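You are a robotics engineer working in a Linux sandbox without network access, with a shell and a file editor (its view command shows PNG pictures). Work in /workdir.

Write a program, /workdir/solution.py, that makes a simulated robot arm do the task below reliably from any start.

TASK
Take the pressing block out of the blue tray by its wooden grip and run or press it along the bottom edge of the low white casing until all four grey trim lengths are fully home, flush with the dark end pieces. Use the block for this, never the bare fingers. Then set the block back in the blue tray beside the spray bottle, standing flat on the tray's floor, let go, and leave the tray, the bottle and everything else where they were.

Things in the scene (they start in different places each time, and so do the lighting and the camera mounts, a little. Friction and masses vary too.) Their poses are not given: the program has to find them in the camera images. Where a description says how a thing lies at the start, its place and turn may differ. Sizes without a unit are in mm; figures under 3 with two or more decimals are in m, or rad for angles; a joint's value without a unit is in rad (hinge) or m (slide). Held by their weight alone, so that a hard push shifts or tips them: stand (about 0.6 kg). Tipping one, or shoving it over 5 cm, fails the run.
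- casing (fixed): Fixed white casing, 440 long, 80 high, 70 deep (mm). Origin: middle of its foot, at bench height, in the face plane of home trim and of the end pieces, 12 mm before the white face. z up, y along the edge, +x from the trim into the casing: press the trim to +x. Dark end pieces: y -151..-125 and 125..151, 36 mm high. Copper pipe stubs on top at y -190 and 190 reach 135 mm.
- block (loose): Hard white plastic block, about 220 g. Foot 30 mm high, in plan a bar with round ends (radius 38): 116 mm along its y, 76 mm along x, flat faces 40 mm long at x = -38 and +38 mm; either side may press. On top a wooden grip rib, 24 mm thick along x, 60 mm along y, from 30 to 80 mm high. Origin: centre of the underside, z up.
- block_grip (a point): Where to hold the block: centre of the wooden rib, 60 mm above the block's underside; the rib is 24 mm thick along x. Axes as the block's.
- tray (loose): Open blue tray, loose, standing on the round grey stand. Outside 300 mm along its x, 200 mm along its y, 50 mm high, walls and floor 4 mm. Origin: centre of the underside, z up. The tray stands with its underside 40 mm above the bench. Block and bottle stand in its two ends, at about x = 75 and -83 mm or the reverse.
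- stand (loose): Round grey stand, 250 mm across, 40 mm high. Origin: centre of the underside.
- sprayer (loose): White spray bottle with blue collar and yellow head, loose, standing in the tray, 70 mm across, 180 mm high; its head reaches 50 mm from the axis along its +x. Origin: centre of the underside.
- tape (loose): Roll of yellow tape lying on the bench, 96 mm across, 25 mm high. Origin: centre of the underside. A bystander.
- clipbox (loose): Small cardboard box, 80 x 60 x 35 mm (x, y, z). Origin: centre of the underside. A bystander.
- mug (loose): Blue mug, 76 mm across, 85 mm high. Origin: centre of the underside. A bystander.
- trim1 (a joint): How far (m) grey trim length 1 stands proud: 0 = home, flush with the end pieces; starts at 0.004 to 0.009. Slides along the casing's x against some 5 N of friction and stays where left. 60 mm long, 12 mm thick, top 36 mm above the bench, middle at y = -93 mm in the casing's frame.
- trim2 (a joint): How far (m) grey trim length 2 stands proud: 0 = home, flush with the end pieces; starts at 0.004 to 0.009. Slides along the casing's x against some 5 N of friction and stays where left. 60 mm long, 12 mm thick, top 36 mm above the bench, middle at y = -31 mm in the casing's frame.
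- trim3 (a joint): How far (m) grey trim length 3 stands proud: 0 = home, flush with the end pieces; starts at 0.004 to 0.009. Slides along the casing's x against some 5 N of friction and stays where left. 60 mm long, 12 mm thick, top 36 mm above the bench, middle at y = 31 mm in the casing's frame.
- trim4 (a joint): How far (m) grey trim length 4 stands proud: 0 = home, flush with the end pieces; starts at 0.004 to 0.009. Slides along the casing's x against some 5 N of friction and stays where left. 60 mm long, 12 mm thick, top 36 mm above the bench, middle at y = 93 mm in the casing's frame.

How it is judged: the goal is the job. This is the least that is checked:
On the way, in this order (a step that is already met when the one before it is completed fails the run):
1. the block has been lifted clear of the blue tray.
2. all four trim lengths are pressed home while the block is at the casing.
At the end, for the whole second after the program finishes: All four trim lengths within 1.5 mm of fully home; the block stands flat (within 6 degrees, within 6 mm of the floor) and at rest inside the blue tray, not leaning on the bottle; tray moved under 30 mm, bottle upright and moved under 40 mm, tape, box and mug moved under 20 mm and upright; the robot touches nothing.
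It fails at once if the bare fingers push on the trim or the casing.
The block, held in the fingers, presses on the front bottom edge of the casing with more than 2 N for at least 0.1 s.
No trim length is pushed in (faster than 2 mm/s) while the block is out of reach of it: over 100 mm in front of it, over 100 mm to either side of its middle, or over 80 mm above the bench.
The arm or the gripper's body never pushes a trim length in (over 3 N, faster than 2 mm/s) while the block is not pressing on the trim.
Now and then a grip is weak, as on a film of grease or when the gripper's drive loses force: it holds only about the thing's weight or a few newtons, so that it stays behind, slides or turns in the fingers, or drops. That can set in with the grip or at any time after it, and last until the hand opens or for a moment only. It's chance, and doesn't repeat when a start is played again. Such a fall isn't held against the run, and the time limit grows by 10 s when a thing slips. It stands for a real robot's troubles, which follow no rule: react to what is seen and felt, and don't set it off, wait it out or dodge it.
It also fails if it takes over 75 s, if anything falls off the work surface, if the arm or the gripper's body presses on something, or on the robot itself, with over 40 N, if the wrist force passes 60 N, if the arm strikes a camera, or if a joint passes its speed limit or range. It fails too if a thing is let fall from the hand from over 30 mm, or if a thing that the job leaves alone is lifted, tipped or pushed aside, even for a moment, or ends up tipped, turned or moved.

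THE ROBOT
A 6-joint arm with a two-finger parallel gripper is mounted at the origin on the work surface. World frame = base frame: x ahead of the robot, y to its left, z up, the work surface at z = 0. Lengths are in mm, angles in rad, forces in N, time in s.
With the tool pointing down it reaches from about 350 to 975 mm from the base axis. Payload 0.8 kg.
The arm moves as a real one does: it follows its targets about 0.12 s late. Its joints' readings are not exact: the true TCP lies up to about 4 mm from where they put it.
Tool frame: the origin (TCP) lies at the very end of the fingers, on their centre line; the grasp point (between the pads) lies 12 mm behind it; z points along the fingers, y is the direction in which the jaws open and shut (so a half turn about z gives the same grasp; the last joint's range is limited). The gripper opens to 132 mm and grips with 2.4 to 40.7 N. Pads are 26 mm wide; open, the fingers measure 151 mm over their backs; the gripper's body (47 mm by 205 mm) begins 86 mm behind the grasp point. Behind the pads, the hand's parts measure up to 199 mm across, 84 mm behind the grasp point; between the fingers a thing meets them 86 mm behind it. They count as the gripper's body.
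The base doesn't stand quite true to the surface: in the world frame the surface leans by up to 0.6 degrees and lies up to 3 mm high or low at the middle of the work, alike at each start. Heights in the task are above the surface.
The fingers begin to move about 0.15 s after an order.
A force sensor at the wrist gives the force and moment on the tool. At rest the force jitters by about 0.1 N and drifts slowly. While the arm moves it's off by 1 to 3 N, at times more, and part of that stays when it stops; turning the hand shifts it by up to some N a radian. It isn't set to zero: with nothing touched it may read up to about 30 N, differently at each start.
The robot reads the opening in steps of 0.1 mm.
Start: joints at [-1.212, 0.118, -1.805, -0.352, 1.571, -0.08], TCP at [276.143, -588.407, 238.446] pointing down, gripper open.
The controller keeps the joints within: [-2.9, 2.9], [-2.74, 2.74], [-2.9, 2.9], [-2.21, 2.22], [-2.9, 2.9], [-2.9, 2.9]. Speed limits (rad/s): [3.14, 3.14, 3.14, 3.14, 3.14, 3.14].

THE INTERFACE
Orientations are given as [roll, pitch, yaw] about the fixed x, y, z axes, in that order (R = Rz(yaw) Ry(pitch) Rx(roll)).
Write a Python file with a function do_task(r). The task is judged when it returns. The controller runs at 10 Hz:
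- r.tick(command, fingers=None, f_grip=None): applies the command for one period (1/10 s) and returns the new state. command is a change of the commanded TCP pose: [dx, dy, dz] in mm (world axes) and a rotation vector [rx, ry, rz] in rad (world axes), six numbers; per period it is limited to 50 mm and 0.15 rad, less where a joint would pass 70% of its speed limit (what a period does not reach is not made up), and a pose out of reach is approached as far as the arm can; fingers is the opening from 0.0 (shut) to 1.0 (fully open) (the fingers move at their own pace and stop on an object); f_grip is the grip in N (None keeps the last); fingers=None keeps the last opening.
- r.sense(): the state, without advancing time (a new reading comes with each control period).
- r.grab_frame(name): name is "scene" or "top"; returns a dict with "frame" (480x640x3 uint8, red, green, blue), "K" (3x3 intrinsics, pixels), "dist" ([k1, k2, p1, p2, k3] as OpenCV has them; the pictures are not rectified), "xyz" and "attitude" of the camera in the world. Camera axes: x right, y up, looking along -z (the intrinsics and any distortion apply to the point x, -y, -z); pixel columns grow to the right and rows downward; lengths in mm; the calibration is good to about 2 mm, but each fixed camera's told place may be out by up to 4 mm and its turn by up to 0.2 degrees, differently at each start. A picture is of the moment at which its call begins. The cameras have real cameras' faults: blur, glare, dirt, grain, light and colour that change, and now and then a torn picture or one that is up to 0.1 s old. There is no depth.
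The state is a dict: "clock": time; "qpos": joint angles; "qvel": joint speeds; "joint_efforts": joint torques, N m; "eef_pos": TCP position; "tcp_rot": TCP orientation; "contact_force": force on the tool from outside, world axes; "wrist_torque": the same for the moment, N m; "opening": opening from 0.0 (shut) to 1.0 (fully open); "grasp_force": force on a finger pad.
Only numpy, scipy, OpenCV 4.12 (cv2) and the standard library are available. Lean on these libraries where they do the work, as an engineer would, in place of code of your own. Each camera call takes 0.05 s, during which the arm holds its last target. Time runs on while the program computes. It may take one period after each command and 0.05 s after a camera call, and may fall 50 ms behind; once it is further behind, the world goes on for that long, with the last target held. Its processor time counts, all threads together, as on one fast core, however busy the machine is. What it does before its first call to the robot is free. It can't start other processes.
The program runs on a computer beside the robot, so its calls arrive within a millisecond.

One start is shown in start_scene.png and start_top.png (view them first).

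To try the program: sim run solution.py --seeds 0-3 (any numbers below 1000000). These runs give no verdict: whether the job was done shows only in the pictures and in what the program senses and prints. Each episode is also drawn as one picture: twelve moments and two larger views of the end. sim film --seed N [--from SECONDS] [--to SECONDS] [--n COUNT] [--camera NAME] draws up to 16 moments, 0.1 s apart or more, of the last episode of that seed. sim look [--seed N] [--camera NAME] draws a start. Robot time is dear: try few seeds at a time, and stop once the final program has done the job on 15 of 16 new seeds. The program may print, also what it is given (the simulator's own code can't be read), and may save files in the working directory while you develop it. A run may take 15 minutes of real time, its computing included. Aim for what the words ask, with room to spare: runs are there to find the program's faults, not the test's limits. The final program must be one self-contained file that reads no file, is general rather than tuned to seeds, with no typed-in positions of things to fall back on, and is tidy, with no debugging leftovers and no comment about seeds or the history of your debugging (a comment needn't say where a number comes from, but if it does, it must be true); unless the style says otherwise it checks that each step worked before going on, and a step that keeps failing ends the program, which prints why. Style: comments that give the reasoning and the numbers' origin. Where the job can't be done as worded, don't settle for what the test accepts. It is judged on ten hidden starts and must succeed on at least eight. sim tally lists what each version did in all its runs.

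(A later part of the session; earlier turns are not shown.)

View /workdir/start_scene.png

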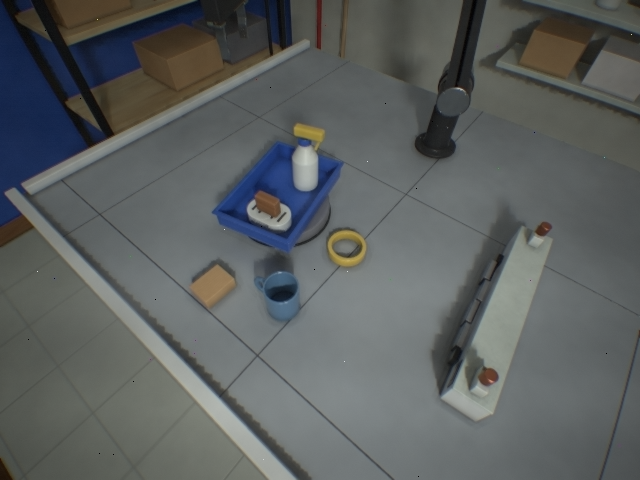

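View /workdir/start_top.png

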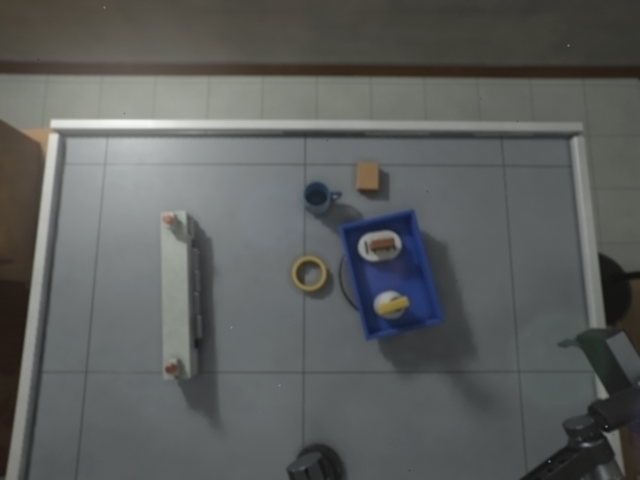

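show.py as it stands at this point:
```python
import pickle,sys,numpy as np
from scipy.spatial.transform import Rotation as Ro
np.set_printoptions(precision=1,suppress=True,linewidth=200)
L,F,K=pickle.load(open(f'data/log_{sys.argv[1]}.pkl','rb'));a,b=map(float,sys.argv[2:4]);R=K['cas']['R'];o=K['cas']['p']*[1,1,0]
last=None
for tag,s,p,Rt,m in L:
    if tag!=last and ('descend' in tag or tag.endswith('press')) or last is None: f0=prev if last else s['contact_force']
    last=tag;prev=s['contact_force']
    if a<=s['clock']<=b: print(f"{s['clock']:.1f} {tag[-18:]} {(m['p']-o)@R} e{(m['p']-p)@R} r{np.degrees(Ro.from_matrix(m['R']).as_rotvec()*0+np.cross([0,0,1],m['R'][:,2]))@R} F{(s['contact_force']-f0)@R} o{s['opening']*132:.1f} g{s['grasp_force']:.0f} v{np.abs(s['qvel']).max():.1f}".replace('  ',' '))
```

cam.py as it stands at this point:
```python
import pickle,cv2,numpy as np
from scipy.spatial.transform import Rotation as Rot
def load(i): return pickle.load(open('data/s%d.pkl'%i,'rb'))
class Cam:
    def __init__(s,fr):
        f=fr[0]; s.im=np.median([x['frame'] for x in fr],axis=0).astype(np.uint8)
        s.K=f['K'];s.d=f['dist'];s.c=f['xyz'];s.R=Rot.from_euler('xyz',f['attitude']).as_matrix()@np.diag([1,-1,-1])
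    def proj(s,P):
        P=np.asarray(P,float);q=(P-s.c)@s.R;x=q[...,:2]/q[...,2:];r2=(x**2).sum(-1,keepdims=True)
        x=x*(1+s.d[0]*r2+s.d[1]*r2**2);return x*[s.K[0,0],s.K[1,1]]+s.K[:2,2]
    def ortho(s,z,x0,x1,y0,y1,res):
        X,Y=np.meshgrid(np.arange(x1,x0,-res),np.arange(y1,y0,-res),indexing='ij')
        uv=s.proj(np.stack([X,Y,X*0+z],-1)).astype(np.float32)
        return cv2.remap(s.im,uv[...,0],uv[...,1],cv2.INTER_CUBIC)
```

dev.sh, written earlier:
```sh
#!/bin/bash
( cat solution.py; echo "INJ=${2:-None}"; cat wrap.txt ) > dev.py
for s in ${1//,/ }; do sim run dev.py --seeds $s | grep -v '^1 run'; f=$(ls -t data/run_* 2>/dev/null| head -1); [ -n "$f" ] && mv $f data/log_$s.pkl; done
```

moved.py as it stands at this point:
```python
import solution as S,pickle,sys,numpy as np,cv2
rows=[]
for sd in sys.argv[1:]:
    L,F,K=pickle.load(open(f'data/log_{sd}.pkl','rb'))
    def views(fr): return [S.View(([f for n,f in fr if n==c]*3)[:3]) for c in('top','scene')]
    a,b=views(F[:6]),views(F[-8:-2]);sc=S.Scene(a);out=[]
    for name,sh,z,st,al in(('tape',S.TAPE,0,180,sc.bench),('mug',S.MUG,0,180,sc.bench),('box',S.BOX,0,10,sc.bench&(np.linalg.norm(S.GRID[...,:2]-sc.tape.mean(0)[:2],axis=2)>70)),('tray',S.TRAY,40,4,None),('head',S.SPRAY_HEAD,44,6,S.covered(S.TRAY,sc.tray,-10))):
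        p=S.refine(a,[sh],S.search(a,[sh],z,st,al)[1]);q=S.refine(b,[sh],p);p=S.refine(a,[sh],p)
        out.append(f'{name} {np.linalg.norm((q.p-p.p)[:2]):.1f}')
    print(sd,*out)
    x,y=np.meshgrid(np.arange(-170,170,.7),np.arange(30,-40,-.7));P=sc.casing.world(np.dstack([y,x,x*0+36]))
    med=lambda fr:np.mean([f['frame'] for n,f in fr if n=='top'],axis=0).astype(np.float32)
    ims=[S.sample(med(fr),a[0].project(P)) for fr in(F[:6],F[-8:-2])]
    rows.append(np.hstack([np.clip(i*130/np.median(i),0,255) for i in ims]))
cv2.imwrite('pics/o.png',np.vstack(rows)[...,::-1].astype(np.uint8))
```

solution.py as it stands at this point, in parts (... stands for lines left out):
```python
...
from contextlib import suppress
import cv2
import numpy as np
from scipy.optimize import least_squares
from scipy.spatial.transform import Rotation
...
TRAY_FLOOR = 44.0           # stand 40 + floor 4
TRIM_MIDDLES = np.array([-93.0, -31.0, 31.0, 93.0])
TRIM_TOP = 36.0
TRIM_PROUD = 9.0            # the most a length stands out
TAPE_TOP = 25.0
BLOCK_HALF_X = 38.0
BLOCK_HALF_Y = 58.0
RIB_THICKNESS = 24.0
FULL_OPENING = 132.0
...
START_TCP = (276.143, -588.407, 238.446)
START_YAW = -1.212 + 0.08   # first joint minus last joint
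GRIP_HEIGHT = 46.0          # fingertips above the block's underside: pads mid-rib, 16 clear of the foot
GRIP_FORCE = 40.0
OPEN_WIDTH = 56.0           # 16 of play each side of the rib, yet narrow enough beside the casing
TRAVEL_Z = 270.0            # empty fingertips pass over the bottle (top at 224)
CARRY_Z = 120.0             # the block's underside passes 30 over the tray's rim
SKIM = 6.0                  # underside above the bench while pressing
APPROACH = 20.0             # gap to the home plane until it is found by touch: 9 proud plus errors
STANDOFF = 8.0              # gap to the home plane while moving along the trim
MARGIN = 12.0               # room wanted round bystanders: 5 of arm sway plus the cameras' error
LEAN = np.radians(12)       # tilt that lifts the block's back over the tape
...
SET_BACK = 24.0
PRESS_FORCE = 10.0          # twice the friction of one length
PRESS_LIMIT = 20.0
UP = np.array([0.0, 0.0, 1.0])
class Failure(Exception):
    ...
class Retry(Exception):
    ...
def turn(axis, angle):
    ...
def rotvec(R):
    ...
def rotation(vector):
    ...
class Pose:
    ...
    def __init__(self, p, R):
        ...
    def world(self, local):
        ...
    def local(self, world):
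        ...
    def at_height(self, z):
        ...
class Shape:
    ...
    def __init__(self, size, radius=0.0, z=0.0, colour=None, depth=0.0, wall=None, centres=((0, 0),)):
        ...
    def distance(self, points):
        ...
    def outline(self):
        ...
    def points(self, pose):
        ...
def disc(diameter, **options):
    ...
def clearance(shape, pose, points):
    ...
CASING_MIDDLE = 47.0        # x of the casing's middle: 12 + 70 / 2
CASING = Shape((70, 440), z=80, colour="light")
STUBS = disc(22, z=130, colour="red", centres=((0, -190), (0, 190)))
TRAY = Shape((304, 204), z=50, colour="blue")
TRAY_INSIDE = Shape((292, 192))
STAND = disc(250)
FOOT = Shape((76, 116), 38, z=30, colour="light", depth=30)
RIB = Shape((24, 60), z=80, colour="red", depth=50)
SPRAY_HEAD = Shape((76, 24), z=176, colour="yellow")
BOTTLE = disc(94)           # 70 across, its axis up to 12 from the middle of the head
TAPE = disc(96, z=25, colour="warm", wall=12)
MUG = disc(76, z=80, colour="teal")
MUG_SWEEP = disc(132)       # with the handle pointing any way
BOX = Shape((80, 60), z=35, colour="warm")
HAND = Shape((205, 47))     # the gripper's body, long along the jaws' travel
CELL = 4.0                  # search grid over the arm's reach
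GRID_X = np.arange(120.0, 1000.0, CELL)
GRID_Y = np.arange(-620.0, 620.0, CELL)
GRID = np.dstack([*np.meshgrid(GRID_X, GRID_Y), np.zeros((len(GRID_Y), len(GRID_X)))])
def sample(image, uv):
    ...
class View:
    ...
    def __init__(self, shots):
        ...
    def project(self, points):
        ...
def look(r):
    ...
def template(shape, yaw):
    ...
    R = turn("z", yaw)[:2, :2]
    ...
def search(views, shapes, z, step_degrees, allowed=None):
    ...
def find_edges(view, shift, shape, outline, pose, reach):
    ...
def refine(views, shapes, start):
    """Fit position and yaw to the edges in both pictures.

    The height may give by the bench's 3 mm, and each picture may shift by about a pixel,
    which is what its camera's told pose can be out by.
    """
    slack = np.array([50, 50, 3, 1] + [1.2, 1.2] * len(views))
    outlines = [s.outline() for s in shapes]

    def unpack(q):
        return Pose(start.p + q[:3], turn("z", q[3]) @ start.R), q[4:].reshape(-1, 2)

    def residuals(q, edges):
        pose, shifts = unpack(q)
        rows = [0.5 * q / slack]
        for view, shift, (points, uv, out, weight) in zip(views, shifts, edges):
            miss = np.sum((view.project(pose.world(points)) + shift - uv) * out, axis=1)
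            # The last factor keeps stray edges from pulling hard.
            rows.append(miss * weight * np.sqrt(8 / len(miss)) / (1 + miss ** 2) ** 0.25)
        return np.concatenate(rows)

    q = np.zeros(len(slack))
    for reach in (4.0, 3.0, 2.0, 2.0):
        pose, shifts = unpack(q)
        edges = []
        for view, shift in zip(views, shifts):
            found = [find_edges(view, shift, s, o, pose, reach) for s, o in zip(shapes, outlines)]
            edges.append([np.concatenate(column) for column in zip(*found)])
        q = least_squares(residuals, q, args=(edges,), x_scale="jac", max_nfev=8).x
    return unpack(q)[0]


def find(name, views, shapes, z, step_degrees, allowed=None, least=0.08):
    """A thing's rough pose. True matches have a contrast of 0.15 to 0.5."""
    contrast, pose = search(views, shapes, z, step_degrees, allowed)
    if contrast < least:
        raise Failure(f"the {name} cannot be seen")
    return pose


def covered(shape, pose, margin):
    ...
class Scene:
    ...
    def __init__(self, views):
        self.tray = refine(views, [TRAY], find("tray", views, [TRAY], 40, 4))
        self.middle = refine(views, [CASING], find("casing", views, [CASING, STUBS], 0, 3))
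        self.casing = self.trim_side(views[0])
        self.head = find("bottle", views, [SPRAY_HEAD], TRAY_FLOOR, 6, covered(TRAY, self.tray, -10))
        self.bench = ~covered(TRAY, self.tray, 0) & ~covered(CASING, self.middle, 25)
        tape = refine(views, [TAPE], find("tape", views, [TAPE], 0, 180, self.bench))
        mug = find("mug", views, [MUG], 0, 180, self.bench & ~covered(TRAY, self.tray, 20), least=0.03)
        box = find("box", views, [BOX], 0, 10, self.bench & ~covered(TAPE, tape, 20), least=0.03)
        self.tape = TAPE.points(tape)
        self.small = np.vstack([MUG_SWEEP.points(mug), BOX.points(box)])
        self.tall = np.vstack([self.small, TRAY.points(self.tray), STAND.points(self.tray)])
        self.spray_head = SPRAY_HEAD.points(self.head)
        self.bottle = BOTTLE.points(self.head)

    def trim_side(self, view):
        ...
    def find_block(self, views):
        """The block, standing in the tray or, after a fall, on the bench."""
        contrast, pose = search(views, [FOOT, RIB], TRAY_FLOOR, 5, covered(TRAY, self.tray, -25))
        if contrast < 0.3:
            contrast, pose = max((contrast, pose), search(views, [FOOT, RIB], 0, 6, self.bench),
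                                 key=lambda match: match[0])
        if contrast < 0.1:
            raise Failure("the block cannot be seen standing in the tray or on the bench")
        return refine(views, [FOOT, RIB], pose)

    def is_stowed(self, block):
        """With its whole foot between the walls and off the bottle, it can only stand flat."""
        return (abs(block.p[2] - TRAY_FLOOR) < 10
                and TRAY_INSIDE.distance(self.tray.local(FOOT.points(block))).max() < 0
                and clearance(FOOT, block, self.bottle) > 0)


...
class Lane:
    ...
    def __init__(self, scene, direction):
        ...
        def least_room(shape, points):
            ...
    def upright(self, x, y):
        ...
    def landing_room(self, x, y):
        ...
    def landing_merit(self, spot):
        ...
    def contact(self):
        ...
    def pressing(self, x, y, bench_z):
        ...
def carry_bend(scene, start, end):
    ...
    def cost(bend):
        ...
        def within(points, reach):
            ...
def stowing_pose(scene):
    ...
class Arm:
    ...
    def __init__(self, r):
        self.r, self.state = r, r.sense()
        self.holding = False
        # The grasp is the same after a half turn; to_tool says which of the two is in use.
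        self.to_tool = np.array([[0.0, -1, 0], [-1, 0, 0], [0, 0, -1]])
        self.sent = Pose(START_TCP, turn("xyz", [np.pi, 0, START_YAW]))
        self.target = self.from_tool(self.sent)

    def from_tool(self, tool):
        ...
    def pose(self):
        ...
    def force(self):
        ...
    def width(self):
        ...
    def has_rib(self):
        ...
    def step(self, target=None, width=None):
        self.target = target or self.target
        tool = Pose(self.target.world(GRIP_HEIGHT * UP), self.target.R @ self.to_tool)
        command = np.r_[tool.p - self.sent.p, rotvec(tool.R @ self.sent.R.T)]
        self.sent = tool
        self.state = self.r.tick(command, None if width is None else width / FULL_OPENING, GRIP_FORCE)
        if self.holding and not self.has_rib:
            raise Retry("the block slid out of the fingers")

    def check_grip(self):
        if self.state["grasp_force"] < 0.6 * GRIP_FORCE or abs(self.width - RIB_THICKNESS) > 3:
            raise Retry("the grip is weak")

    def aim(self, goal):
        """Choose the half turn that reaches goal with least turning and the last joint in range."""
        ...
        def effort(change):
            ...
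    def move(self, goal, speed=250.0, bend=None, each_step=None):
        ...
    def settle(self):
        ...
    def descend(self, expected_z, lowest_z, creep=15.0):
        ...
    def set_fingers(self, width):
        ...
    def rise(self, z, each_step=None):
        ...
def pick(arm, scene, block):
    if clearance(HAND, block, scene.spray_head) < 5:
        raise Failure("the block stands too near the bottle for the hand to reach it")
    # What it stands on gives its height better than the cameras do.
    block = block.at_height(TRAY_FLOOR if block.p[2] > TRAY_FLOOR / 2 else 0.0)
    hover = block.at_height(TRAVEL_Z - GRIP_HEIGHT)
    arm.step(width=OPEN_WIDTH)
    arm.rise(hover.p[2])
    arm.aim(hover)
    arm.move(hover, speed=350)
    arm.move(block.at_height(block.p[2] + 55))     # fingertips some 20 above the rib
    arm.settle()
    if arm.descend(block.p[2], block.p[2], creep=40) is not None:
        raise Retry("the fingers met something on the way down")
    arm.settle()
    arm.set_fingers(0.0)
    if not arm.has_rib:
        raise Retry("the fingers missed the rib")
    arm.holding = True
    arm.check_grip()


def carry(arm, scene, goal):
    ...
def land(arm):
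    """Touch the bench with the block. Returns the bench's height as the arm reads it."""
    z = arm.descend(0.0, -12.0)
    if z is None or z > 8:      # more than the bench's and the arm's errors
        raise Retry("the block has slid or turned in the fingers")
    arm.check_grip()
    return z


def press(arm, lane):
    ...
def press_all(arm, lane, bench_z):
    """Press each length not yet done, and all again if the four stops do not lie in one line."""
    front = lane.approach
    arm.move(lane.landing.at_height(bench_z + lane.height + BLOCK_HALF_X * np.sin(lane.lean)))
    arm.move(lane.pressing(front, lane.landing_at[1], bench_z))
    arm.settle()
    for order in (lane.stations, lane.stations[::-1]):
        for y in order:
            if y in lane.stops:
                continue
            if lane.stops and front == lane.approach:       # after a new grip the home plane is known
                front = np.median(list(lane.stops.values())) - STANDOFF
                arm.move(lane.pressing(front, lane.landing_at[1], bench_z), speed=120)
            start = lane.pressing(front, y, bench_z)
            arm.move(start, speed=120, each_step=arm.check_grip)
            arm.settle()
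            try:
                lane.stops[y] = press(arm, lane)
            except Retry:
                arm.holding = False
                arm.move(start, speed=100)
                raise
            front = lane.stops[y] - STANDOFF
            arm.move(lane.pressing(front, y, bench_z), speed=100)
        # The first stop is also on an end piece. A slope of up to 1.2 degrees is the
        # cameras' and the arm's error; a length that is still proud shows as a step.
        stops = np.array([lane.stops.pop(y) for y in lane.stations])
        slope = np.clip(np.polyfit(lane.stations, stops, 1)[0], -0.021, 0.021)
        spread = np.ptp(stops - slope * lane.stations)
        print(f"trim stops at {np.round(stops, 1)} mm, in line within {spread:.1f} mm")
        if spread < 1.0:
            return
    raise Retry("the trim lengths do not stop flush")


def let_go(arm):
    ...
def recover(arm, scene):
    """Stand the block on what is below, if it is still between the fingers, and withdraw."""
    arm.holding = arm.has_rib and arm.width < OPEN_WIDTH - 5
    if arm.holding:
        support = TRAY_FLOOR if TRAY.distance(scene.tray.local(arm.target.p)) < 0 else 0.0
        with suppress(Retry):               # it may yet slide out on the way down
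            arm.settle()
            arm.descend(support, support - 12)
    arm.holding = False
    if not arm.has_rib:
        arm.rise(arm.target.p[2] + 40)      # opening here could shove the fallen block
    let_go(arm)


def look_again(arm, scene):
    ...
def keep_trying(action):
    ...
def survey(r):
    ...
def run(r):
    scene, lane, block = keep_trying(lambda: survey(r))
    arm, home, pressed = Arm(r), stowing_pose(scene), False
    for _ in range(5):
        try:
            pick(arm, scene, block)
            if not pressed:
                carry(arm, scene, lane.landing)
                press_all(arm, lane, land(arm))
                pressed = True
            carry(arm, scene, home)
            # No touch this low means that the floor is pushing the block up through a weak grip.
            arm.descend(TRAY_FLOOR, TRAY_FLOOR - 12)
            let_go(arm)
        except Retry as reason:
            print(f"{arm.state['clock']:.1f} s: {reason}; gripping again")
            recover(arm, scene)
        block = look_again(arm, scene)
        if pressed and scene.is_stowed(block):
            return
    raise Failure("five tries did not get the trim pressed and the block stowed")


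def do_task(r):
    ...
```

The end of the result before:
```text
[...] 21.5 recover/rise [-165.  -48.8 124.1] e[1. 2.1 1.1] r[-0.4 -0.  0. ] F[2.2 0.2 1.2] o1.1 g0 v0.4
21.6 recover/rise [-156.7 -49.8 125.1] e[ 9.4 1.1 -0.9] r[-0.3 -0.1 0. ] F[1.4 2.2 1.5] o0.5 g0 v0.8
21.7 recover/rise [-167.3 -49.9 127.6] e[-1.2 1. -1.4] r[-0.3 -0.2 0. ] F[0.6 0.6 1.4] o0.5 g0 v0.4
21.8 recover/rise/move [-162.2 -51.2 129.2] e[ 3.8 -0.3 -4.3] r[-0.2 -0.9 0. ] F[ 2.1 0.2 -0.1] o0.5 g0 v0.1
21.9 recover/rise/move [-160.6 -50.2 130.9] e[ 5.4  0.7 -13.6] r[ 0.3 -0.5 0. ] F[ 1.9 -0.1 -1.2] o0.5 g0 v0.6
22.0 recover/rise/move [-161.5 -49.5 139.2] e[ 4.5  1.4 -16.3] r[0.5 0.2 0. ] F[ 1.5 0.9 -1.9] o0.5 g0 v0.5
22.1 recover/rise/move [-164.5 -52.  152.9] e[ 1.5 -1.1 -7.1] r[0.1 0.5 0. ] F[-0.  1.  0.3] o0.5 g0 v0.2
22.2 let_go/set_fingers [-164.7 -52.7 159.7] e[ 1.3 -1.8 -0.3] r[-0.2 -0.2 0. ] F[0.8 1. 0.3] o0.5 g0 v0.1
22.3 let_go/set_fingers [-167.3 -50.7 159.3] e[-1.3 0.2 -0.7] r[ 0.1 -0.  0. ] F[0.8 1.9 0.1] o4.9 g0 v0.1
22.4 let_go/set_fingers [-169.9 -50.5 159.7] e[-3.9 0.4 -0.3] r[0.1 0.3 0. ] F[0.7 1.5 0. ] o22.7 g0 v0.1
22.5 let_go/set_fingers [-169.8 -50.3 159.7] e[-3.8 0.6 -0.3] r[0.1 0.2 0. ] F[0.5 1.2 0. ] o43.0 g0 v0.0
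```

```bash
cd /workdir; python3 - <<'E'
s=open('solution.py').read()
def rep(a,b):
    global s
    assert s.count(a)==1,(s.count(a),a)
    s=s.replace(a,b)
rep('''        contrast, pose = search(views, [FOOT, RIB], TRAY_FLOOR, 5, covered(TRAY, self.tray, -25))
''','''        # The white bottle with its warm-coloured head is a passable match, so it is left out.
        floor = covered(TRAY, self.tray, -25) & ~covered(BOTTLE, self.head, 15)
        contrast, pose = search(views, [FOOT, RIB], TRAY_FLOOR, 5, floor)
''')
rep("support - 12)","support - 8)")
rep("arm.descend(0.0, -12.0)","arm.descend(0.0, -8.0)")
rep("TRAY_FLOOR - 12)","TRAY_FLOOR - 8)")
open('solution.py','w').write(s)
E
cp data/log_3.pkl data/log_side.pkl; cp data/log_0.pkl data/log_drop0.pkl
./dev.sh 7 "('press_all/press','arm.state[\"clock\"]>19',28,3)"; ./dev.sh 9 "('press_all/move','arm.state[\"clock\"]>21',28,3)"
cat > t5.py <<'E'
import solution as S,pickle,sys,numpy as np
o=S.search;C=[]
def srch(*a,**k):
    r=o(*a,**k);C.append((round(r[0],2),r[1].p.round().tolist()));return r
for sd in sys.argv[1:]:
    L,F,K=pickle.load(open(f'data/log_{sd}.pkl','rb'))
    def views(fr): return [S.View(([f for n,f in fr if n==c]*3)[:3]) for c in('top','scene')]
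    S.search=o;sc=S.Scene(views(F[:6]));S.search=srch
    for k in range(0,len(F)-5,6):
        C.clear()
        try: sc.find_block(views(F[k:k+6]))
        except S.Failure as e: print(e)
        print(sd,k,C)
E
python3 t5.py side drop0 7 9; python3 moved.py 7 9
```

```text
seed 7: ran (56.47 s, 1.27 s of it while the program computed)
  peaks (forces smoothed over 0.04 s; joint_speed as a share of its limit): {'wrist_N': 11.35, 'joint_speed': 0.23}
  printed:
    lane [117.  55.  -7. -69.] lean 0.00 h 6.0 [-26. 114.] block [71. -1.  2.]
    bench -0.8
    inject 19.0083 [536. 160.   5.]
    19.6 s: the grip is weak; gripping again
    seen [536. 159.  -1.] in tray [ 13. 365. -44.] 76.0
    bench -0.1
    trim stops at [-3.9 -4.1 -4.3 -4.6] mm, in line within 0.1 mm
    seen [ 663. -190.   45.] in tray [86.  1.  3.] -1.0
    done: the trim is home and the block is back in the tray
seed 7 drawn, picture: /workdir/pics/film_20_7.png
seed 9: ran (50.98 s, 0.78 s of it while the program computed)
  peaks (forces smoothed over 0.04 s; joint_speed as a share of its limit): {'wrist_N': 11.53, 'joint_speed': 0.58}
  printed:
    lane [-117.  -55.    7.   69.] lean 0.21 h 18.8 [ -26. -120.] block [ 87. -13.   3.]
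    bench 1.7
    inject 22.7167 [571. 111.  30.]
    trim stops at [-7.  -7.7 -7.4 -5.8] mm, in line within 1.2 mm
    trim stops at [-7.  -6.5 -6.  -5.6] mm, in line within 0.0 mm
    seen [ 482. -335.   45.] in tray [85.  4.  3.] -173.0
    done: the trim is home and the block is back in the tray
seed 9 drawn, picture: /workdir/pics/film_21_9.png
side 0 [(0.44, [640.0, -216.0, 44.0])]
side 6 [(0.46, [644.0, -212.0, 44.0])]
side 12 [(0.06, [464.0, -272.0, 44.0]), (0.16, [752.0, -132.0, 0.0])]
drop0 0 [(0.46, [452.0, -248.0, 44.0])]
drop0 6 [(0.09, [564.0, -348.0, 44.0]), (0.23, [588.0, 144.0, 0.0])]
drop0 12 [(0.44, [456.0, -244.0, 44.0])]
7 0 [(0.44, [648.0, -192.0, 44.0])]
7 6 [(0.02, [552.0, -220.0, 44.0]), (0.28, [536.0, 156.0, 0.0])]
7 12 [(0.45, [664.0, -188.0, 44.0])]
9 0 [(0.43, [484.0, -312.0, 44.0])]
9 6 [(0.42, [484.0, -332.0, 44.0])]
7 tape 0.1 mug 0.3 box 0.2 tray 0.6 head 0.4
9 tape 0.2 mug 0.4 box 2.4 tray 0.7 head 0.4
```

```bash
cd /workdir; python3 show.py 9 22.3 28 | cut -c1-125; sim film --seed 9 --from 22 --to 38 --n 6
```

View /workdir/pics/film_21_9.png

```text
22.3 press_all/press [-48.8  6.5 29.5] e[-18.2 -0.5  2.5] r[-0.2 14.4 0. ] F[-7.3 2.6 2.5] o23.8 g40 v0.1
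22.4 press_all/press [-48.8  6.2 29.6] e[-20.2 -0.8  2.8] r[-0.2 14.7 0. ] F[-8.  2.4 2.8] o23.8 g40 v0.1
22.5 press_all/press [-48.7  5.9 29.7] e[-22.2 -1.1  3.1] r[-0.2 15.  0. ] F[-8.5 2.5 2.8] o23.8 g40 v0.1
22.6 press_all/press [-48.8  5.7 29.8] e[-24.2 -1.3  3.5] r[-0.3 15.3 0. ] F[-9.1 2.7 3.2] o23.8 g40 v0.1
22.7 press_all/press [-48.8  5.4 29.9] e[-26.2 -1.6  3.9] r[-0.3 15.6 0. ] F[-10.1  3.2  3. ] o23.8 g40 v0.1
22.8 press_all/move [-48.5  5.1 29.9] e[-23.7 -1.9  3.8] r[-0.3 15.7 0. ] F[-10.1  3.1  3.6] o23.8 g40 v0.0
22.9 press_all/move [-42.8  4.3 29.9] e[-11.9 -2.7  3.3] r[-0.4 14.7 0. ] F[-6.1 2.2 2.5] o26.4 g8 v0.2
23.0 press_all/move [-40.3  3.6 29.4] e[-0.9 -3.4 2.2] r[-0.4 13.6 0. ] F[-5.3 0.1 3.5] o27.9 g4 v0.2
23.1 press_all/move [-40.2  3.6 28.6] e[ 7.6 -3.4 0.8] r[-0.2 12.5 0. ] F[-4.3 1.5 2.3] o28.1 g3 v0.3
23.2 press_all/move [-41.5  4.2 27.9] e[12.5 -2.8 -0.3] r[-0.1 11.4 0. ] F[-1.8 0.4 0.6] o26.5 g37 v0.3
23.3 press_all/move [-41.7  6.3 26.8] e[14.6 -0.7 -1.5] r[ 0.2 10.3 0. ] F[-0.3 0.1 0.2] o26.5 g37 v0.1
23.4 press_all/move [-51.9  7.5 26.9] e[ 4.4 -1.4 -1.4] r[ 0.2 11.4 0. ] F[-2.5 0.4 -0.4] o23.8 g40 v0.4
23.5 press_all/move [-48.1  9.9 27.4] e[ 8.1 -4.4 -1. ] r[ 0.1 11.  0. ] F[-0.2 -0.2 0.8] o23.8 g40 v0.1
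23.6 press_all/move [-48.6 15.2 27.7] e[ 7.6 -7.3 -0.7] r[ 0. 11. 0.] F[ 0.6 -0.4 0. ] o23.8 g40 v0.2
23.7 press_all/move [-52.  23.2 27.8] e[ 4.3 -9.4 -0.6] r[ 0.1 11.4 0. ] F[0.7 0.2 0.1] o23.8 g40 v0.2
23.8 press_all/move [-54.8 32.5 28.2] e[ 1.5 -10.8 -0.1] r[ 0. 11.6 0. ] F[ 0.5 0.7 -0.2] o23.8 g40 v0.2
23.9 press_all/move [-56.8 42.8 28.4] e[ -0.6 -10.7  0. ] r[ 0.1 11.7 0. ] F[ 0.8 0.2 -0.1] o23.8 g40 v0.2
24.0 press_all/move [-58.2 52.6 28.4] e[-1.9 -9.2 0.1] r[ 0.1 11.8 0. ] F[ 0.6 0.3 -0.2] o23.8 g40 v0.2
24.1 press_all/move [-58.3 60.6 28.5] e[-2.1 -6.5 0.1] r[ 0.1 11.8 0. ] F[-0.  1.5 -0.1] o23.8 g40 v0.2
24.2 press_all/move [-57.3 66.1 28.4] e[-1.1 -2.9 0.1] r[ 0.1 11.8 0. ] F[ 0.2 0.3 -0.7] o23.8 g40 v0.1
24.3 press_all/settle [-56.5 68.4 28.5] e[-0.3 -0.6 0.1] r[ 0. 11.8 0. ] F[0.2 0.4 0.2] o23.8 g40 v0.0
24.4 press_all/settle [-56.3 68.6 28.6] e[-0.1 -0.4 0.3] r[-0. 11.9 0. ] F[0.1 0.1 0. ] o23.8 g40 v0.0
24.5 press_all/press [-56.1 68.8 28.6] e[-1.8 -0.2 0.2] r[-0. 11.9 0. ] F[-0. -0.1 -0. ] o23.8 g40 v0.0
24.6 press_all/press [-55.2 68.8 28.7] e[-2.9 -0.2 0.3] r[-0.1 12.  0. ] F[-0.2 0.4 -0.3] o23.8 g40 v0.0
24.7 press_all/press [-52.4 69.3 28.5] e[-2.2 0.3 0.2] r[-0.1 11.9 0. ] F[ 0.6 0.1 -0.2] o23.8 g40 v0.0
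24.8 press_all/press [-51.7 69.8 28.6] e[-3.4 0.8 0.2] r[-0.1 12.1 0. ] F[-0.1 0.1 -0.1] o23.8 g40 v0.1
24.9 press_all/press [-51.7 70.2 28.7] e[-5.5 1.2 0.4] r[-0.1 12.5 0. ] F[-0.8 0.1 0.1] o23.8 g40 v0.1
25.0 press_all/press [-51.8 70.7 28.8] e[-7.5 1.7 0.5] r[-0.1 12.9 0. ] F[-1.1 0.1 0.5] o23.8 g40 v0.1
25.1 press_all/press [-51.7 70.2 29.1] e[-9.4 1.2 0.7] r[-0.1 13.2 0. ] F[-2.  0.7 0.9] o23.8 g40 v0.2
25.2 press_all/press [-51.5 69.8 29.1] e[-11.3  0.8  0.9] r[-0.1 13.4 0. ] F[-3.7 1.1 1.1] o23.8 g40 v0.1
25.3 press_all/press [-51.  68.9 29.2] e[-12.7 -0.1  1.2] r[-0.1 13.6 0. ] F[-5.7 1.4 1.7] o23.8 g40 v0.0
25.4 press_all/press [-48.6 68.6 29.1] e[-12.3 -0.4  1.3] r[-0.1 13.6 0. ] F[-5.4 1.6 2. ] o23.8 g40 v0.0
25.5 press_all/press [-47.8 68.2 29.3] e[-13.6 -0.8  1.5] r[-0.2 13.8 0. ] F[-6.1 1.2 2. ] o23.8 g40 v0.1
25.6 press_all/press [-47.7 67.8 29.5] e[-15.5 -1.2  1.9] r[-0.2 14.1 0. ] F[-7.  1.5 2.5] o23.8 g40 v0.1
25.7 press_all/press [-47.6 67.4 29.7] e[-17.4 -1.6  2.4] r[-0.3 14.4 0. ] F[-7.8 1.3 2.3] o23.8 g40 v0.1
25.8 press_all/press [-47.6 66.9 30. ] e[-19.3 -2.1  2.9] r[-0.4 14.7 0. ] F[-8.1 1.8 2.6] o23.8 g40 v0.1
25.9 press_all/press [-47.5 66.4 30.2] e[-21.3 -2.6  3.4] r[-0.4 15.  0. ] F[-8.5 1.7 2.7] o23.8 g40 v0.1
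26.0 press_all/press [-47.4 65.8 30.4] e[-23.2 -3.2  4. ] r[-0.5 15.3 0. ] F[-9.2 1.8 3.3] o23.8 g40 v0.1
26.1 press_all/press [-47.4 65.2 30.6] e[-25.1 -3.8  4.7] r[-0.6 15.6 0. ] F[-9.9 1.6 3.5] o23.8 g40 v0.1
26.2 press_all/press [-47.2 64.5 30.8] e[-26.9 -4.5  5.3] r[-0.7 15.9 0. ] F[-10.2  1.7  4.1] o23.8 g40 v0.0
26.3 press_all/move [-47.1 64.1 30.9] e[-24.6 -4.9  5.3] r[-0.8 16.1 0. ] F[-10.6  1.8  4.3] o23.8 g40 v0.0
26.4 press_all/move [-47.1 64.1 30.9] e[-18.3 -4.9  4.7] r[-0.8 16.  0. ] F[-10.3  1.8  3.9] o23.8 g40 v0.1
26.5 press_all/move [-47.2 63.8 30.3] e[-9.8 -5.2 3.3] r[-0.6 15.3 0. ] F[-9.1 1.5 4.7] o23.8 g40 v0.2
26.6 press_all/move [-47.3 64.  29.4] e[-1.3 -5.  1.8] r[-0.3 14.1 0. ] F[-5.7 0.3 0.1] o23.8 g40 v0.2
26.7 press_all/move [-47.3 64.4 28.9] e[ 5. -4.6 0.7] r[-0.1 12.7 0. ] F[-3.6 0.1 -0.7] o23.8 g40 v0.2
26.8 press_all/move [-47.2 65.3 28.8] e[ 7.4 -3.7 0.4] r[-0.1 11.6 0. ] F[-2.6 -0.8 0.3] o23.8 g40 v0.1
26.9 press_all/move [-47.3 67.3 28.1] e[ 7.3 -1.7 -0.2] r[ 0. 11.1 0. ] F[-1. -0.2 0.9] o23.8 g40 v0.0
27.0 press_all/settle [-47.5 69.  27.4] e[ 7.1 0. -1. ] r[ 0.2 10.9 0. ] F[-0.8 0.1 0.1] o23.8 g40 v0.0
27.1 press_all/settle [-47.5 69.6 27.3] e[ 7.1 0.6 -1. ] r[ 0.2 10.8 0. ] F[-0.5 -0.  0.1] o23.8 g40 v0.0
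27.2 press_all/settle [-48.9 69.9 27.3] e[ 5.7 0.9 -1. ] r[ 0.2 11.1 0. ] F[ 0.7 0.5 -0.3] o23.8 g40 v0.1
27.3 press_all/settle [-51.4 69.5 27.8] e[ 3.2 0.5 -0.5] r[ 0.1 11.4 0. ] F[0. 0.2 0.3] o23.8 g40 v0.0
27.4 press_all/settle [-52.4 69.3 28. ] e[ 2.2 0.3 -0.3] r[ 0.1 11.5 0. ] F[-0.1 0.1 -0.1] o23.8 g40 v0.0
27.5 press_all/settle [-53.5 69.2 28.1] e[ 1.1 0.2 -0.2] r[ 0. 11.7 0. ] F[-0.  0.2 0.1] o23.8 g40 v0.0
27.6 press_all/press [-53.8 69.2 28.2] e[-1.2 0.2 -0.2] r[ 0. 11.8 0. ] F[ 0.2 -0.2 0.1] o23.8 g40 v0.0
27.7 press_all/press [-54.1 69.1 28.3] e[-3.5 0.1 -0.1] r[ 0. 11.9 0. ] F[ 0.2 -0.1 -0.1] o23.8 g40 v0.0
27.8 press_all/press [-52.2 69.3 28.3] e[-3.6 0.3 -0. ] r[-0. 11.8 0. ] F[ 0.2 -0.1 -0.1] o23.8 g40 v0.0
27.9 press_all/press [-50.3 70.1 28.1] e[-3.7 1.1 -0.3] r[ 0. 11.9 0. ] F[-0.  0.3 -0.3] o23.8 g40 v0.0
picture: /workdir/pics/part_0_9.png
```

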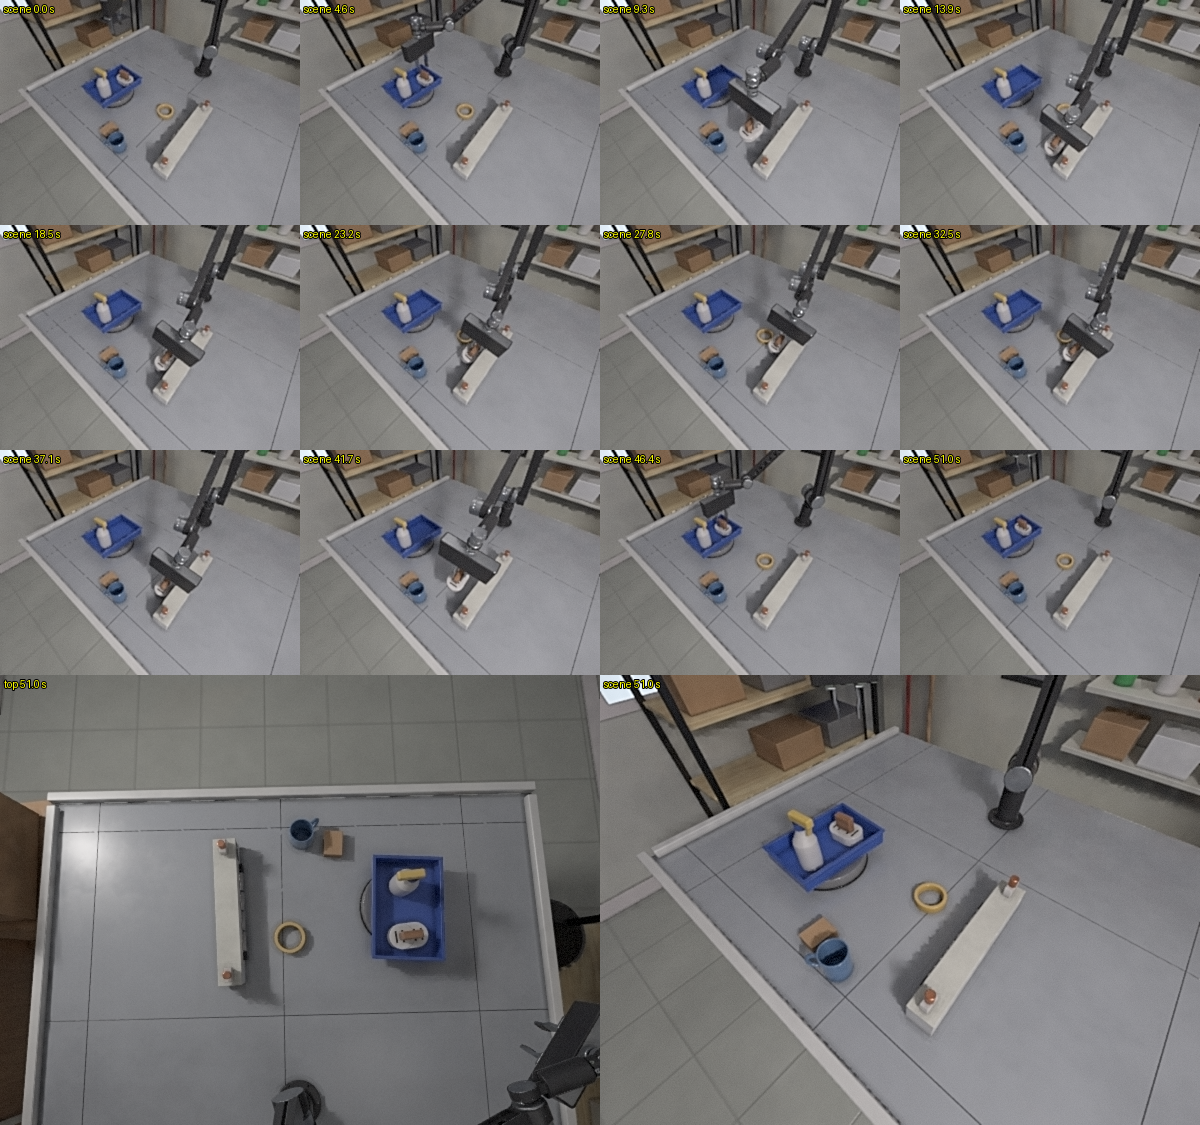

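```bash
cd /workdir; python3 - <<'E'
s=open('solution.py').read()
def rep(a,b):
    global s
    assert s.count(a)==1,(s.count(a),a)
    s=s.replace(a,b)
rep('''        self.holding = False
        # The grasp''','''        self.holding = False
        self.weakened = False   # at any moment since the fingers closed
        # The grasp''')
rep('''            raise Retry("the block slid out of the fingers")

    def check_grip(self):
        if self.state["grasp_force"] < 0.6 * GRIP_FORCE or abs(self.width - RIB_THICKNESS) > 3:
            raise Retry("the grip is weak")
''','''            raise Retry("the block slid out of the fingers")
        weak = self.state["grasp_force"] < 0.6 * GRIP_FORCE or self.width > RIB_THICKNESS + 3
        self.weakened = self.holding and (self.weakened or weak)

    def check_grip(self):
        if self.weakened:
            raise Retry("the grip has weakened")
''')
rep('''    arm.holding = True
    arm.check_grip()
''','''    arm.holding = True
''')
rep('''        self.tape = TAPE.points(tape)
''','''        self.bench &= ~covered(BOX, box, 20)     # its brown would pass for the block's rib
        self.tape = TAPE.points(tape)
''')
rep('''.max() < 0
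                and clearance(FOOT, block, self.bottle) > 0)''','''.max() < -5
                and clearance(FOOT, block, self.bottle) > 5)''')
rep('''            front = lane.stops[y] - STANDOFF
            arm.move(lane.pressing(front, y, bench_z), speed=100)
''','''            front = lane.stops[y] - STANDOFF
            arm.move(lane.pressing(front, y, bench_z), speed=100)
''')
i=s.index('            try:\n                lane.stops[y]');j=s.index("        # The first stop is also")
s=s[:i]+'''            try:
                lane.stops[y] = press(arm, lane)
                front = lane.stops[y] - STANDOFF
                arm.move(lane.pressing(front, y, bench_z), speed=100)
            except Retry:
                arm.holding = False
                arm.move(start, speed=100)      # unload the wrist before anything else
                raise
'''+s[j:]
open('solution.py','w').write(s)
E
python3 t5.py side; ./dev.sh 11 "('press_all/move','abs(Pose(**KEEP[\"cas\"]).local(arm.pose.p)[1]+25)<10',28,3)"; python3 moved.py 11; python3 t5.py 11
```

```text
side 0 [(0.44, [640.0, -216.0, 44.0])]
side 6 [(0.46, [644.0, -212.0, 44.0])]
side 12 [(0.06, [464.0, -272.0, 44.0]), (0.1, [696.0, 12.0, 0.0])]
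seed 11: ran (58.35 s, 1.15 s of it while the program computed)
  peaks (forces smoothed over 0.04 s; joint_speed as a share of its limit): {'wrist_N': 12.73, 'joint_speed': 0.36}
  printed:
    lane [-117.  -55.    7.   69.] lean 0.21 h 17.1 [ -26. -120.] block [76. -4.  5.]
    bench 1.2
    inject 21.4 [623. 144.  26.]
    21.6 s: the grip has weakened; gripping again
    seen [593. 150.  -1.] in tray [156. 268. -41.] 74.0
    bench 0.8
    trim stops at [-8.1 -6.8 -4.8 -3.2] mm, in line within 1.0 mm
    seen [ 564. -128.   45.] in tray [83. -2.  5.] -3.0
    done: the trim is home and the block is back in the tray
seed 11 drawn, picture: /workdir/pics/film_22_11.png
11 tape 0.8 mug 0.1 box 1.4 tray 0.4 head 0.2
11 0 [(0.34, [560.0, -128.0, 44.0])]
11 6 [(0.01, [472.0, -212.0, 44.0]), (0.25, [596.0, 148.0, 0.0])]
11 12 [(0.34, [564.0, -128.0, 44.0])]
```

```bash
cd /workdir; python3 - <<'E'
import solution as S,pickle,numpy as np
for sd in '11 9 135 122 7 2'.split():
    L,F,K=pickle.load(open(f'data/log_{sd}.pkl','rb'))
    V=[S.View([f for n,f in F[:6] if n==c]) for c in('top','scene')];sc=S.Scene(V)
    y=lambda p:round(np.degrees(S.rotvec(p.R)[2]),2)
    p0=S.search(V,[S.CASING,S.STUBS],0,3)[1]
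    m=S.refine(V,[S.CASING],sc.middle)
    print(sd,'coarse',y(p0),p0.p,'fit',y(sc.middle),sc.middle.p.round(1),'again',y(m),m.p.round(1),[y(S.refine([v],[S.CASING],m)) for v in V])
E
sed -n '/^# -* the job/,$p' solution.py
```

```text
11 coarse 84.0 [604. 248.   0.] fit 83.93 [604.2 248.9   1.1] again 83.42 [604.6 250.5   1.7] [np.float64(83.33), np.float64(82.86)]
9 coarse 93.0 [572. 204.   0.] fit 92.76 [571.8 206.6   3.2] again 92.77 [572.  206.5   5.6] [np.float64(92.68), np.float64(92.78)]
135 coarse 99.0 [540. 132.   0.] fit 99.98 [541.2 133.3   2.7] again 99.96 [541.4 133.3   4.5] [np.float64(100.02), np.float64(99.87)]
122 coarse 84.0 [592. 148.   0.] fit 83.84 [592.1 147.8   0.8] again 83.78 [592.  147.9   1.3] [np.float64(83.85), np.float64(83.71)]
7 coarse 84.0 [592. 244.   0.] fit 85.41 [595.8 245.2   3.4] again 85.42 [595.8 245.    5.4] [np.float64(85.59), np.float64(85.25)]
2 coarse 87.0 [492. 296.   0.] fit 88.11 [493.  295.3   2.4] again 88.09 [493.2 295.1   3.9] [np.float64(88.19), np.float64(88.01)]
# ---------------------------------------------------------------- the job

def pick(arm, scene, block):
    if clearance(HAND, block, scene.spray_head) < 5:
        raise Failure("the block stands too near the bottle for the hand to reach it")
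    # What it stands on gives its height better than the cameras do.
    block = block.at_height(TRAY_FLOOR if block.p[2] > TRAY_FLOOR / 2 else 0.0)
    hover = block.at_height(TRAVEL_Z - GRIP_HEIGHT)
    arm.step(width=OPEN_WIDTH)
    arm.rise(hover.p[2])
    arm.aim(hover)
    arm.move(hover, speed=350)
    arm.move(block.at_height(block.p[2] + 55))     # fingertips some 20 above the rib
    arm.settle()
    if arm.descend(block.p[2], block.p[2], creep=40) is not None:
        raise Retry("the fingers met something on the way down")
    arm.settle()
    arm.set_fingers(0.0)
    if not arm.has_rib:
        raise Retry("the fingers missed the rib")
    arm.holding = True


def carry(arm, scene, goal):
    """Lift the block and bring it above goal."""
    arm.rise(CARRY_Z, each_step=arm.check_grip)
    goal = goal.at_height(CARRY_Z)
    arm.aim(goal)
    # From here a weak grip goes on to the goal, the next safe place to put the block down.
    arm.move(goal, speed=300, bend=carry_bend(scene, arm.target.p, goal.p))
    arm.settle()


def land(arm):
    """Touch the bench with the block. Returns the bench's height as the arm reads it."""
    z = arm.descend(0.0, -8.0)
    if z is None or z > 8:      # more than the bench's and the arm's errors
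        raise Retry("the block has slid or turned in the fingers")
    arm.check_grip()
    return z


def press(arm, lane):
    """Push until the trim stops giving. Returns the stop's x in the casing's frame.

    The wrist is soft (about 0.6 N/mm), so the target runs on well past the stop. The
    give also lifts or lowers the block, which is fed back to hold its height.
    """
    inward = lane.casing.R[:, 0]
    start, rest, push, depths = arm.target, arm.force, 0.0, []
    for _ in range(32):
        sag = np.clip(start.p[2] - arm.pose.p[2], -3, 3) if push > 2 else 0.0
        arm.step(Pose(arm.target.p + 2.0 * inward + 0.2 * sag * UP, start.R))
        arm.check_grip()
        depths.append(lane.casing.local(arm.pose.world(lane.contact()))[0])
        push = (rest - arm.force) @ inward
        # With the target 27 past the block, the wrist is giving all it has.
        spent = (arm.target.p - arm.pose.p) @ inward > 27
        if push > PRESS_FORCE * (0.75 if spent else 1) and len(depths) > 3 and depths[-1] - depths[-3] < 0.4:
            return depths[-1]
        # At this depth the block has missed the trim; the fingers are still 15 from the white face.
        if push > PRESS_LIMIT or depths[-1] > 12:
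            break
    raise Retry("the block found no firm stop at the trim")


def press_all(arm, lane, bench_z):
    """Press each length not yet done, and all again if the four stops do not lie in one line."""
    front = lane.approach
    arm.move(lane.landing.at_height(bench_z + lane.height + BLOCK_HALF_X * np.sin(lane.lean)))
    arm.move(lane.pressing(front, lane.landing_at[1], bench_z))
    arm.settle()
    for order in (lane.stations, lane.stations[::-1]):
        for y in order:
            if y in lane.stops:
                continue
            if lane.stops and front == lane.approach:       # after a new grip the home plane is known
                front = np.median(list(lane.stops.values())) - STANDOFF
                arm.move(lane.pressing(front, lane.landing_at[1], bench_z), speed=120)
            start = lane.pressing(front, y, bench_z)
            arm.move(start, speed=120, each_step=arm.check_grip)
            arm.settle()
            try:
                lane.stops[y] = press(arm, lane)
                front = lane.stops[y] - STANDOFF
                arm.move(lane.pressing(front, y, bench_z), speed=100)
            except Retry:
                arm.holding = False
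                arm.move(start, speed=100)      # unload the wrist before anything else
                raise
        # The first stop is also on an end piece. A slope of up to 1.2 degrees is the
        # cameras' and the arm's error; a length that is still proud shows as a step.
        stops = np.array([lane.stops.pop(y) for y in lane.stations])
        slope = np.clip(np.polyfit(lane.stations, stops, 1)[0], -0.021, 0.021)
        spread = np.ptp(stops - slope * lane.stations)
        print(f"trim stops at {np.round(stops, 1)} mm, in line within {spread:.1f} mm")
        if spread < 1.0:
            return
    raise Retry("the trim lengths do not stop flush")


def let_go(arm):
    arm.holding = False
    arm.set_fingers(OPEN_WIDTH)
    arm.rise(TRAVEL_Z - GRIP_HEIGHT)


def recover(arm, scene):
    """Stand the block on what is below, if it is still between the fingers, and withdraw."""
    arm.holding = arm.has_rib and arm.width < OPEN_WIDTH - 5
    if arm.holding:
        support = TRAY_FLOOR if TRAY.distance(scene.tray.local(arm.target.p)) < 0 else 0.0
        with suppress(Retry):               # it may yet slide out on the way down
            arm.settle()
            arm.descend(support, support - 8)
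    arm.holding = False
    if not arm.has_rib:
        arm.rise(arm.target.p[2] + 40)      # opening here could shove the fallen block
    let_go(arm)


def look_again(arm, scene):
    """Swing the arm to its right, out of both cameras' way, and find the block."""
    azimuth = np.arctan2(arm.target.p[1], arm.target.p[0])
    swing = turn("z", -0.6)
    place = turn("z", azimuth - 0.6) @ [600, 0, TRAVEL_Z - GRIP_HEIGHT]
    arm.move(Pose(place, swing @ turn("z", rotvec(arm.target.R)[2])), speed=350)
    arm.step()
    return keep_trying(lambda: scene.find_block(look(arm.r)))


def keep_trying(action):
    """Pictures differ from moment to moment, so a failed look gets two more chances."""
    for _ in range(2):
        with suppress(Failure):
            return action()
    return action()


def survey(r):
    views = look(r)
    scene = Scene(views)
    lane = max((Lane(scene, direction) for direction in (1, -1)), key=lambda option: option.merit)
    if lane.room < -STANDOFF:
        raise Failure("there is no room for the block in front of the trim")
    return scene, lane, scene.find_block(views)


def run(r):
    scene, lane, block = keep_trying(lambda: survey(r))
    arm, home, pressed = Arm(r), stowing_pose(scene), False
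    for _ in range(5):
        try:
            pick(arm, scene, block)
            if not pressed:
                carry(arm, scene, lane.landing)
                press_all(arm, lane, land(arm))
                pressed = True
            carry(arm, scene, home)
            # No touch this low means that the floor is pushing the block up through a weak grip.
            arm.descend(TRAY_FLOOR, TRAY_FLOOR - 8)
            let_go(arm)
        except Retry as reason:
            print(f"{arm.state['clock']:.1f} s: {reason}; gripping again")
            recover(arm, scene)
        block = look_again(arm, scene)
        if pressed and scene.is_stowed(block):
            return
    raise Failure("five tries did not get the trim pressed and the block stowed")


def do_task(r):
    try:
        run(r)
        print("done: the trim is home and the block is back in the tray")
    except Failure as reason:
        print(f"stopped: {reason}")
```

```bash
cd /workdir; python3 - <<'E'
s=open('solution.py').read()
def rep(a,b):
    global s
    assert s.count(a)==1,(s.count(a),a)
    s=s.replace(a,b)
rep("for reach in (4.0, 3.0, 2.0, 2.0):","for reach in (5.0, 4.0, 3.0, 3.0, 2.0, 2.0):     # pixels searched to each side")
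rep("[CASING, STUBS], 0, 3)","[CASING, STUBS], 0, 2)")
rep("if contrast < 0.1:","if contrast < 0.13:      # standing, it shows 0.2 or more even on the grey bench")
rep('''            if lane.stops and front == lane.approach:       # after a new grip the home plane is known
                front = np.median(list(lane.stops.values())) - STANDOFF
                arm.move(lane.pressing(front, lane.landing_at[1], bench_z), speed=120)
''','')
rep('''    arm.settle()
    for order in''','''    if lane.stops:      # presses made before a new grip have found the home plane
        front = np.median(list(lane.stops.values())) - STANDOFF
        arm.move(lane.pressing(front, lane.landing_at[1], bench_z))
    arm.settle()
    for order in''')
rep('''        # The first stop is also on an end piece. A slope of up to 1.2 degrees is the
        # cameras' and the arm's error; a length that is still proud shows as a step.
''','''        # The first stop is also on an end piece. A slope is the cameras' error in yaw;
        # one length 1.5 proud would spread the stops by more than 1 about their line.
''')
rep("slope = np.clip(np.polyfit(lane.stations, stops, 1)[0], -0.021, 0.021)","slope = np.polyfit(lane.stations, stops, 1)[0]")
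rep('''            # No touch this low means that the floor is pushing the block up through a weak grip.
''','''            # Even without a touch (a weak grip just slides) the block stands by this depth.
''')
rep('''True matches have a contrast of 0.15 to 0.5."""''','''True matches show 0.15 to 0.6, the mug under glare less."""''')
open('solution.py','w').write(s)
E
python3 - <<'E'
import solution as S,pickle,numpy as np
from cam import load
y=lambda p:float(round(np.degrees(S.rotvec(p.R)[2]),1))
sets=[[S.View([f for n,f in pickle.load(open(f'data/log_{sd}.pkl','rb'))[1][:6] if n==c]) for c in('top','scene')] for sd in '11 9 135 122'.split()]+[[S.View(load(i)[n][:3]) for n in('top','scene')] for i in range(12)]
for V in sets:
    sc=S.Scene(V);b=sc.find_block(V);print(y(sc.middle),[y(S.refine([v],[S.CASING],sc.middle)) for v in V],'block',b.p.round(),y(b),sc.is_stowed(b))
E
sim run solution.py --seeds 200-203
```

```text
83.7 [83.3, 82.8] block [ 557. -132.   45.] 15.1 True
92.8 [92.6, 92.8] block [ 482. -318.   45.] 5.6 True
100.0 [100.0, 99.8] block [ 589. -210.   44.] 0.6 True
83.8 [83.8, 83.7] block [ 496. -139.   43.] 7.2 True
83.6 [83.4, 83.7] block [ 450. -250.   47.] 160.0 True
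119.1 [119.2, 119.4] block [ 597. -154.   45.] 5.9 True
88.1 [88.2, 88.0] block [ 513. -196.   45.] 1.6 True
98.9 [98.8, 98.9] block [ 639. -217.   45.] 18.7 True
77.8 [77.8, 77.9] block [ 629. -187.   45.] 174.1 True
85.3 [85.3, 85.2] block [ 396. -277.   45.] 162.9 True
102.4 [102.3, 102.3] block [ 519. -194.   45.] 16.0 True
85.4 [85.6, 85.2] block [ 649. -194.   45.] 9.4 True
96.9 [96.9, 96.8] block [ 692. -211.   45.] 4.2 True
92.8 [92.7, 92.8] block [ 482. -318.   45.] 4.6 True
86.7 [86.8, 86.6] block [ 650. -179.   44.] 17.9 True
82.8 [82.9, 82.9] block [ 557. -132.   45.] 15.0 True
seed 200: ran (39.73 s, 1.23 s of it while the program computed)
  peaks (forces smoothed over 0.04 s; joint_speed as a share of its limit): {'wrist_N': 10.91, 'joint_speed': 0.34}
  printed:
    trim stops at [-2.2 -1.9 -1.8 -1.7] mm, in line within 0.0 mm
    done: the trim is home and the block is back in the tray
seed 201: ran (49.51 s, 1.31 s of it while the program computed)
  peaks (forces smoothed over 0.04 s; joint_speed as a share of its limit): {'wrist_N': 10.68, 'joint_speed': 0.48}
  printed:
    7.8 s: the grip has weakened; gripping again
    trim stops at [-4.1 -3.9 -3.7 -3.6] mm, in line within 0.1 mm
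    done: the trim is home and the block is back in the tray
seed 202: ran (39.62 s, 1.02 s of it while the program computed)
  peaks (forces smoothed over 0.04 s; joint_speed as a share of its limit): {'wrist_N': 11.47, 'joint_speed': 0.4}
  printed:
    trim stops at [-2.1 -1.6 -1.4 -1.2] mm, in line within 0.1 mm
    done: the trim is home and the block is back in the tray
seed 203: ran (37.04 s, 1.14 s of it while the program computed)
  peaks (forces smoothed over 0.04 s; joint_speed as a share of its limit): {'wrist_N': 11.17, 'joint_speed': 0.22}
  printed:
    trim stops at [-3.7 -4.2 -4.6 -5.1] mm, in line within 0.0 mm
    done: the trim is home and the block is back in the tray
seed 200 drawn, picture: /workdir/pics/film_26_200.png
seed 201 drawn, picture: /workdir/pics/film_26_201.png
seed 202 drawn, picture: /workdir/pics/film_26_202.png
seed 203 drawn, picture: /workdir/pics/film_26_203.png
4 run
```

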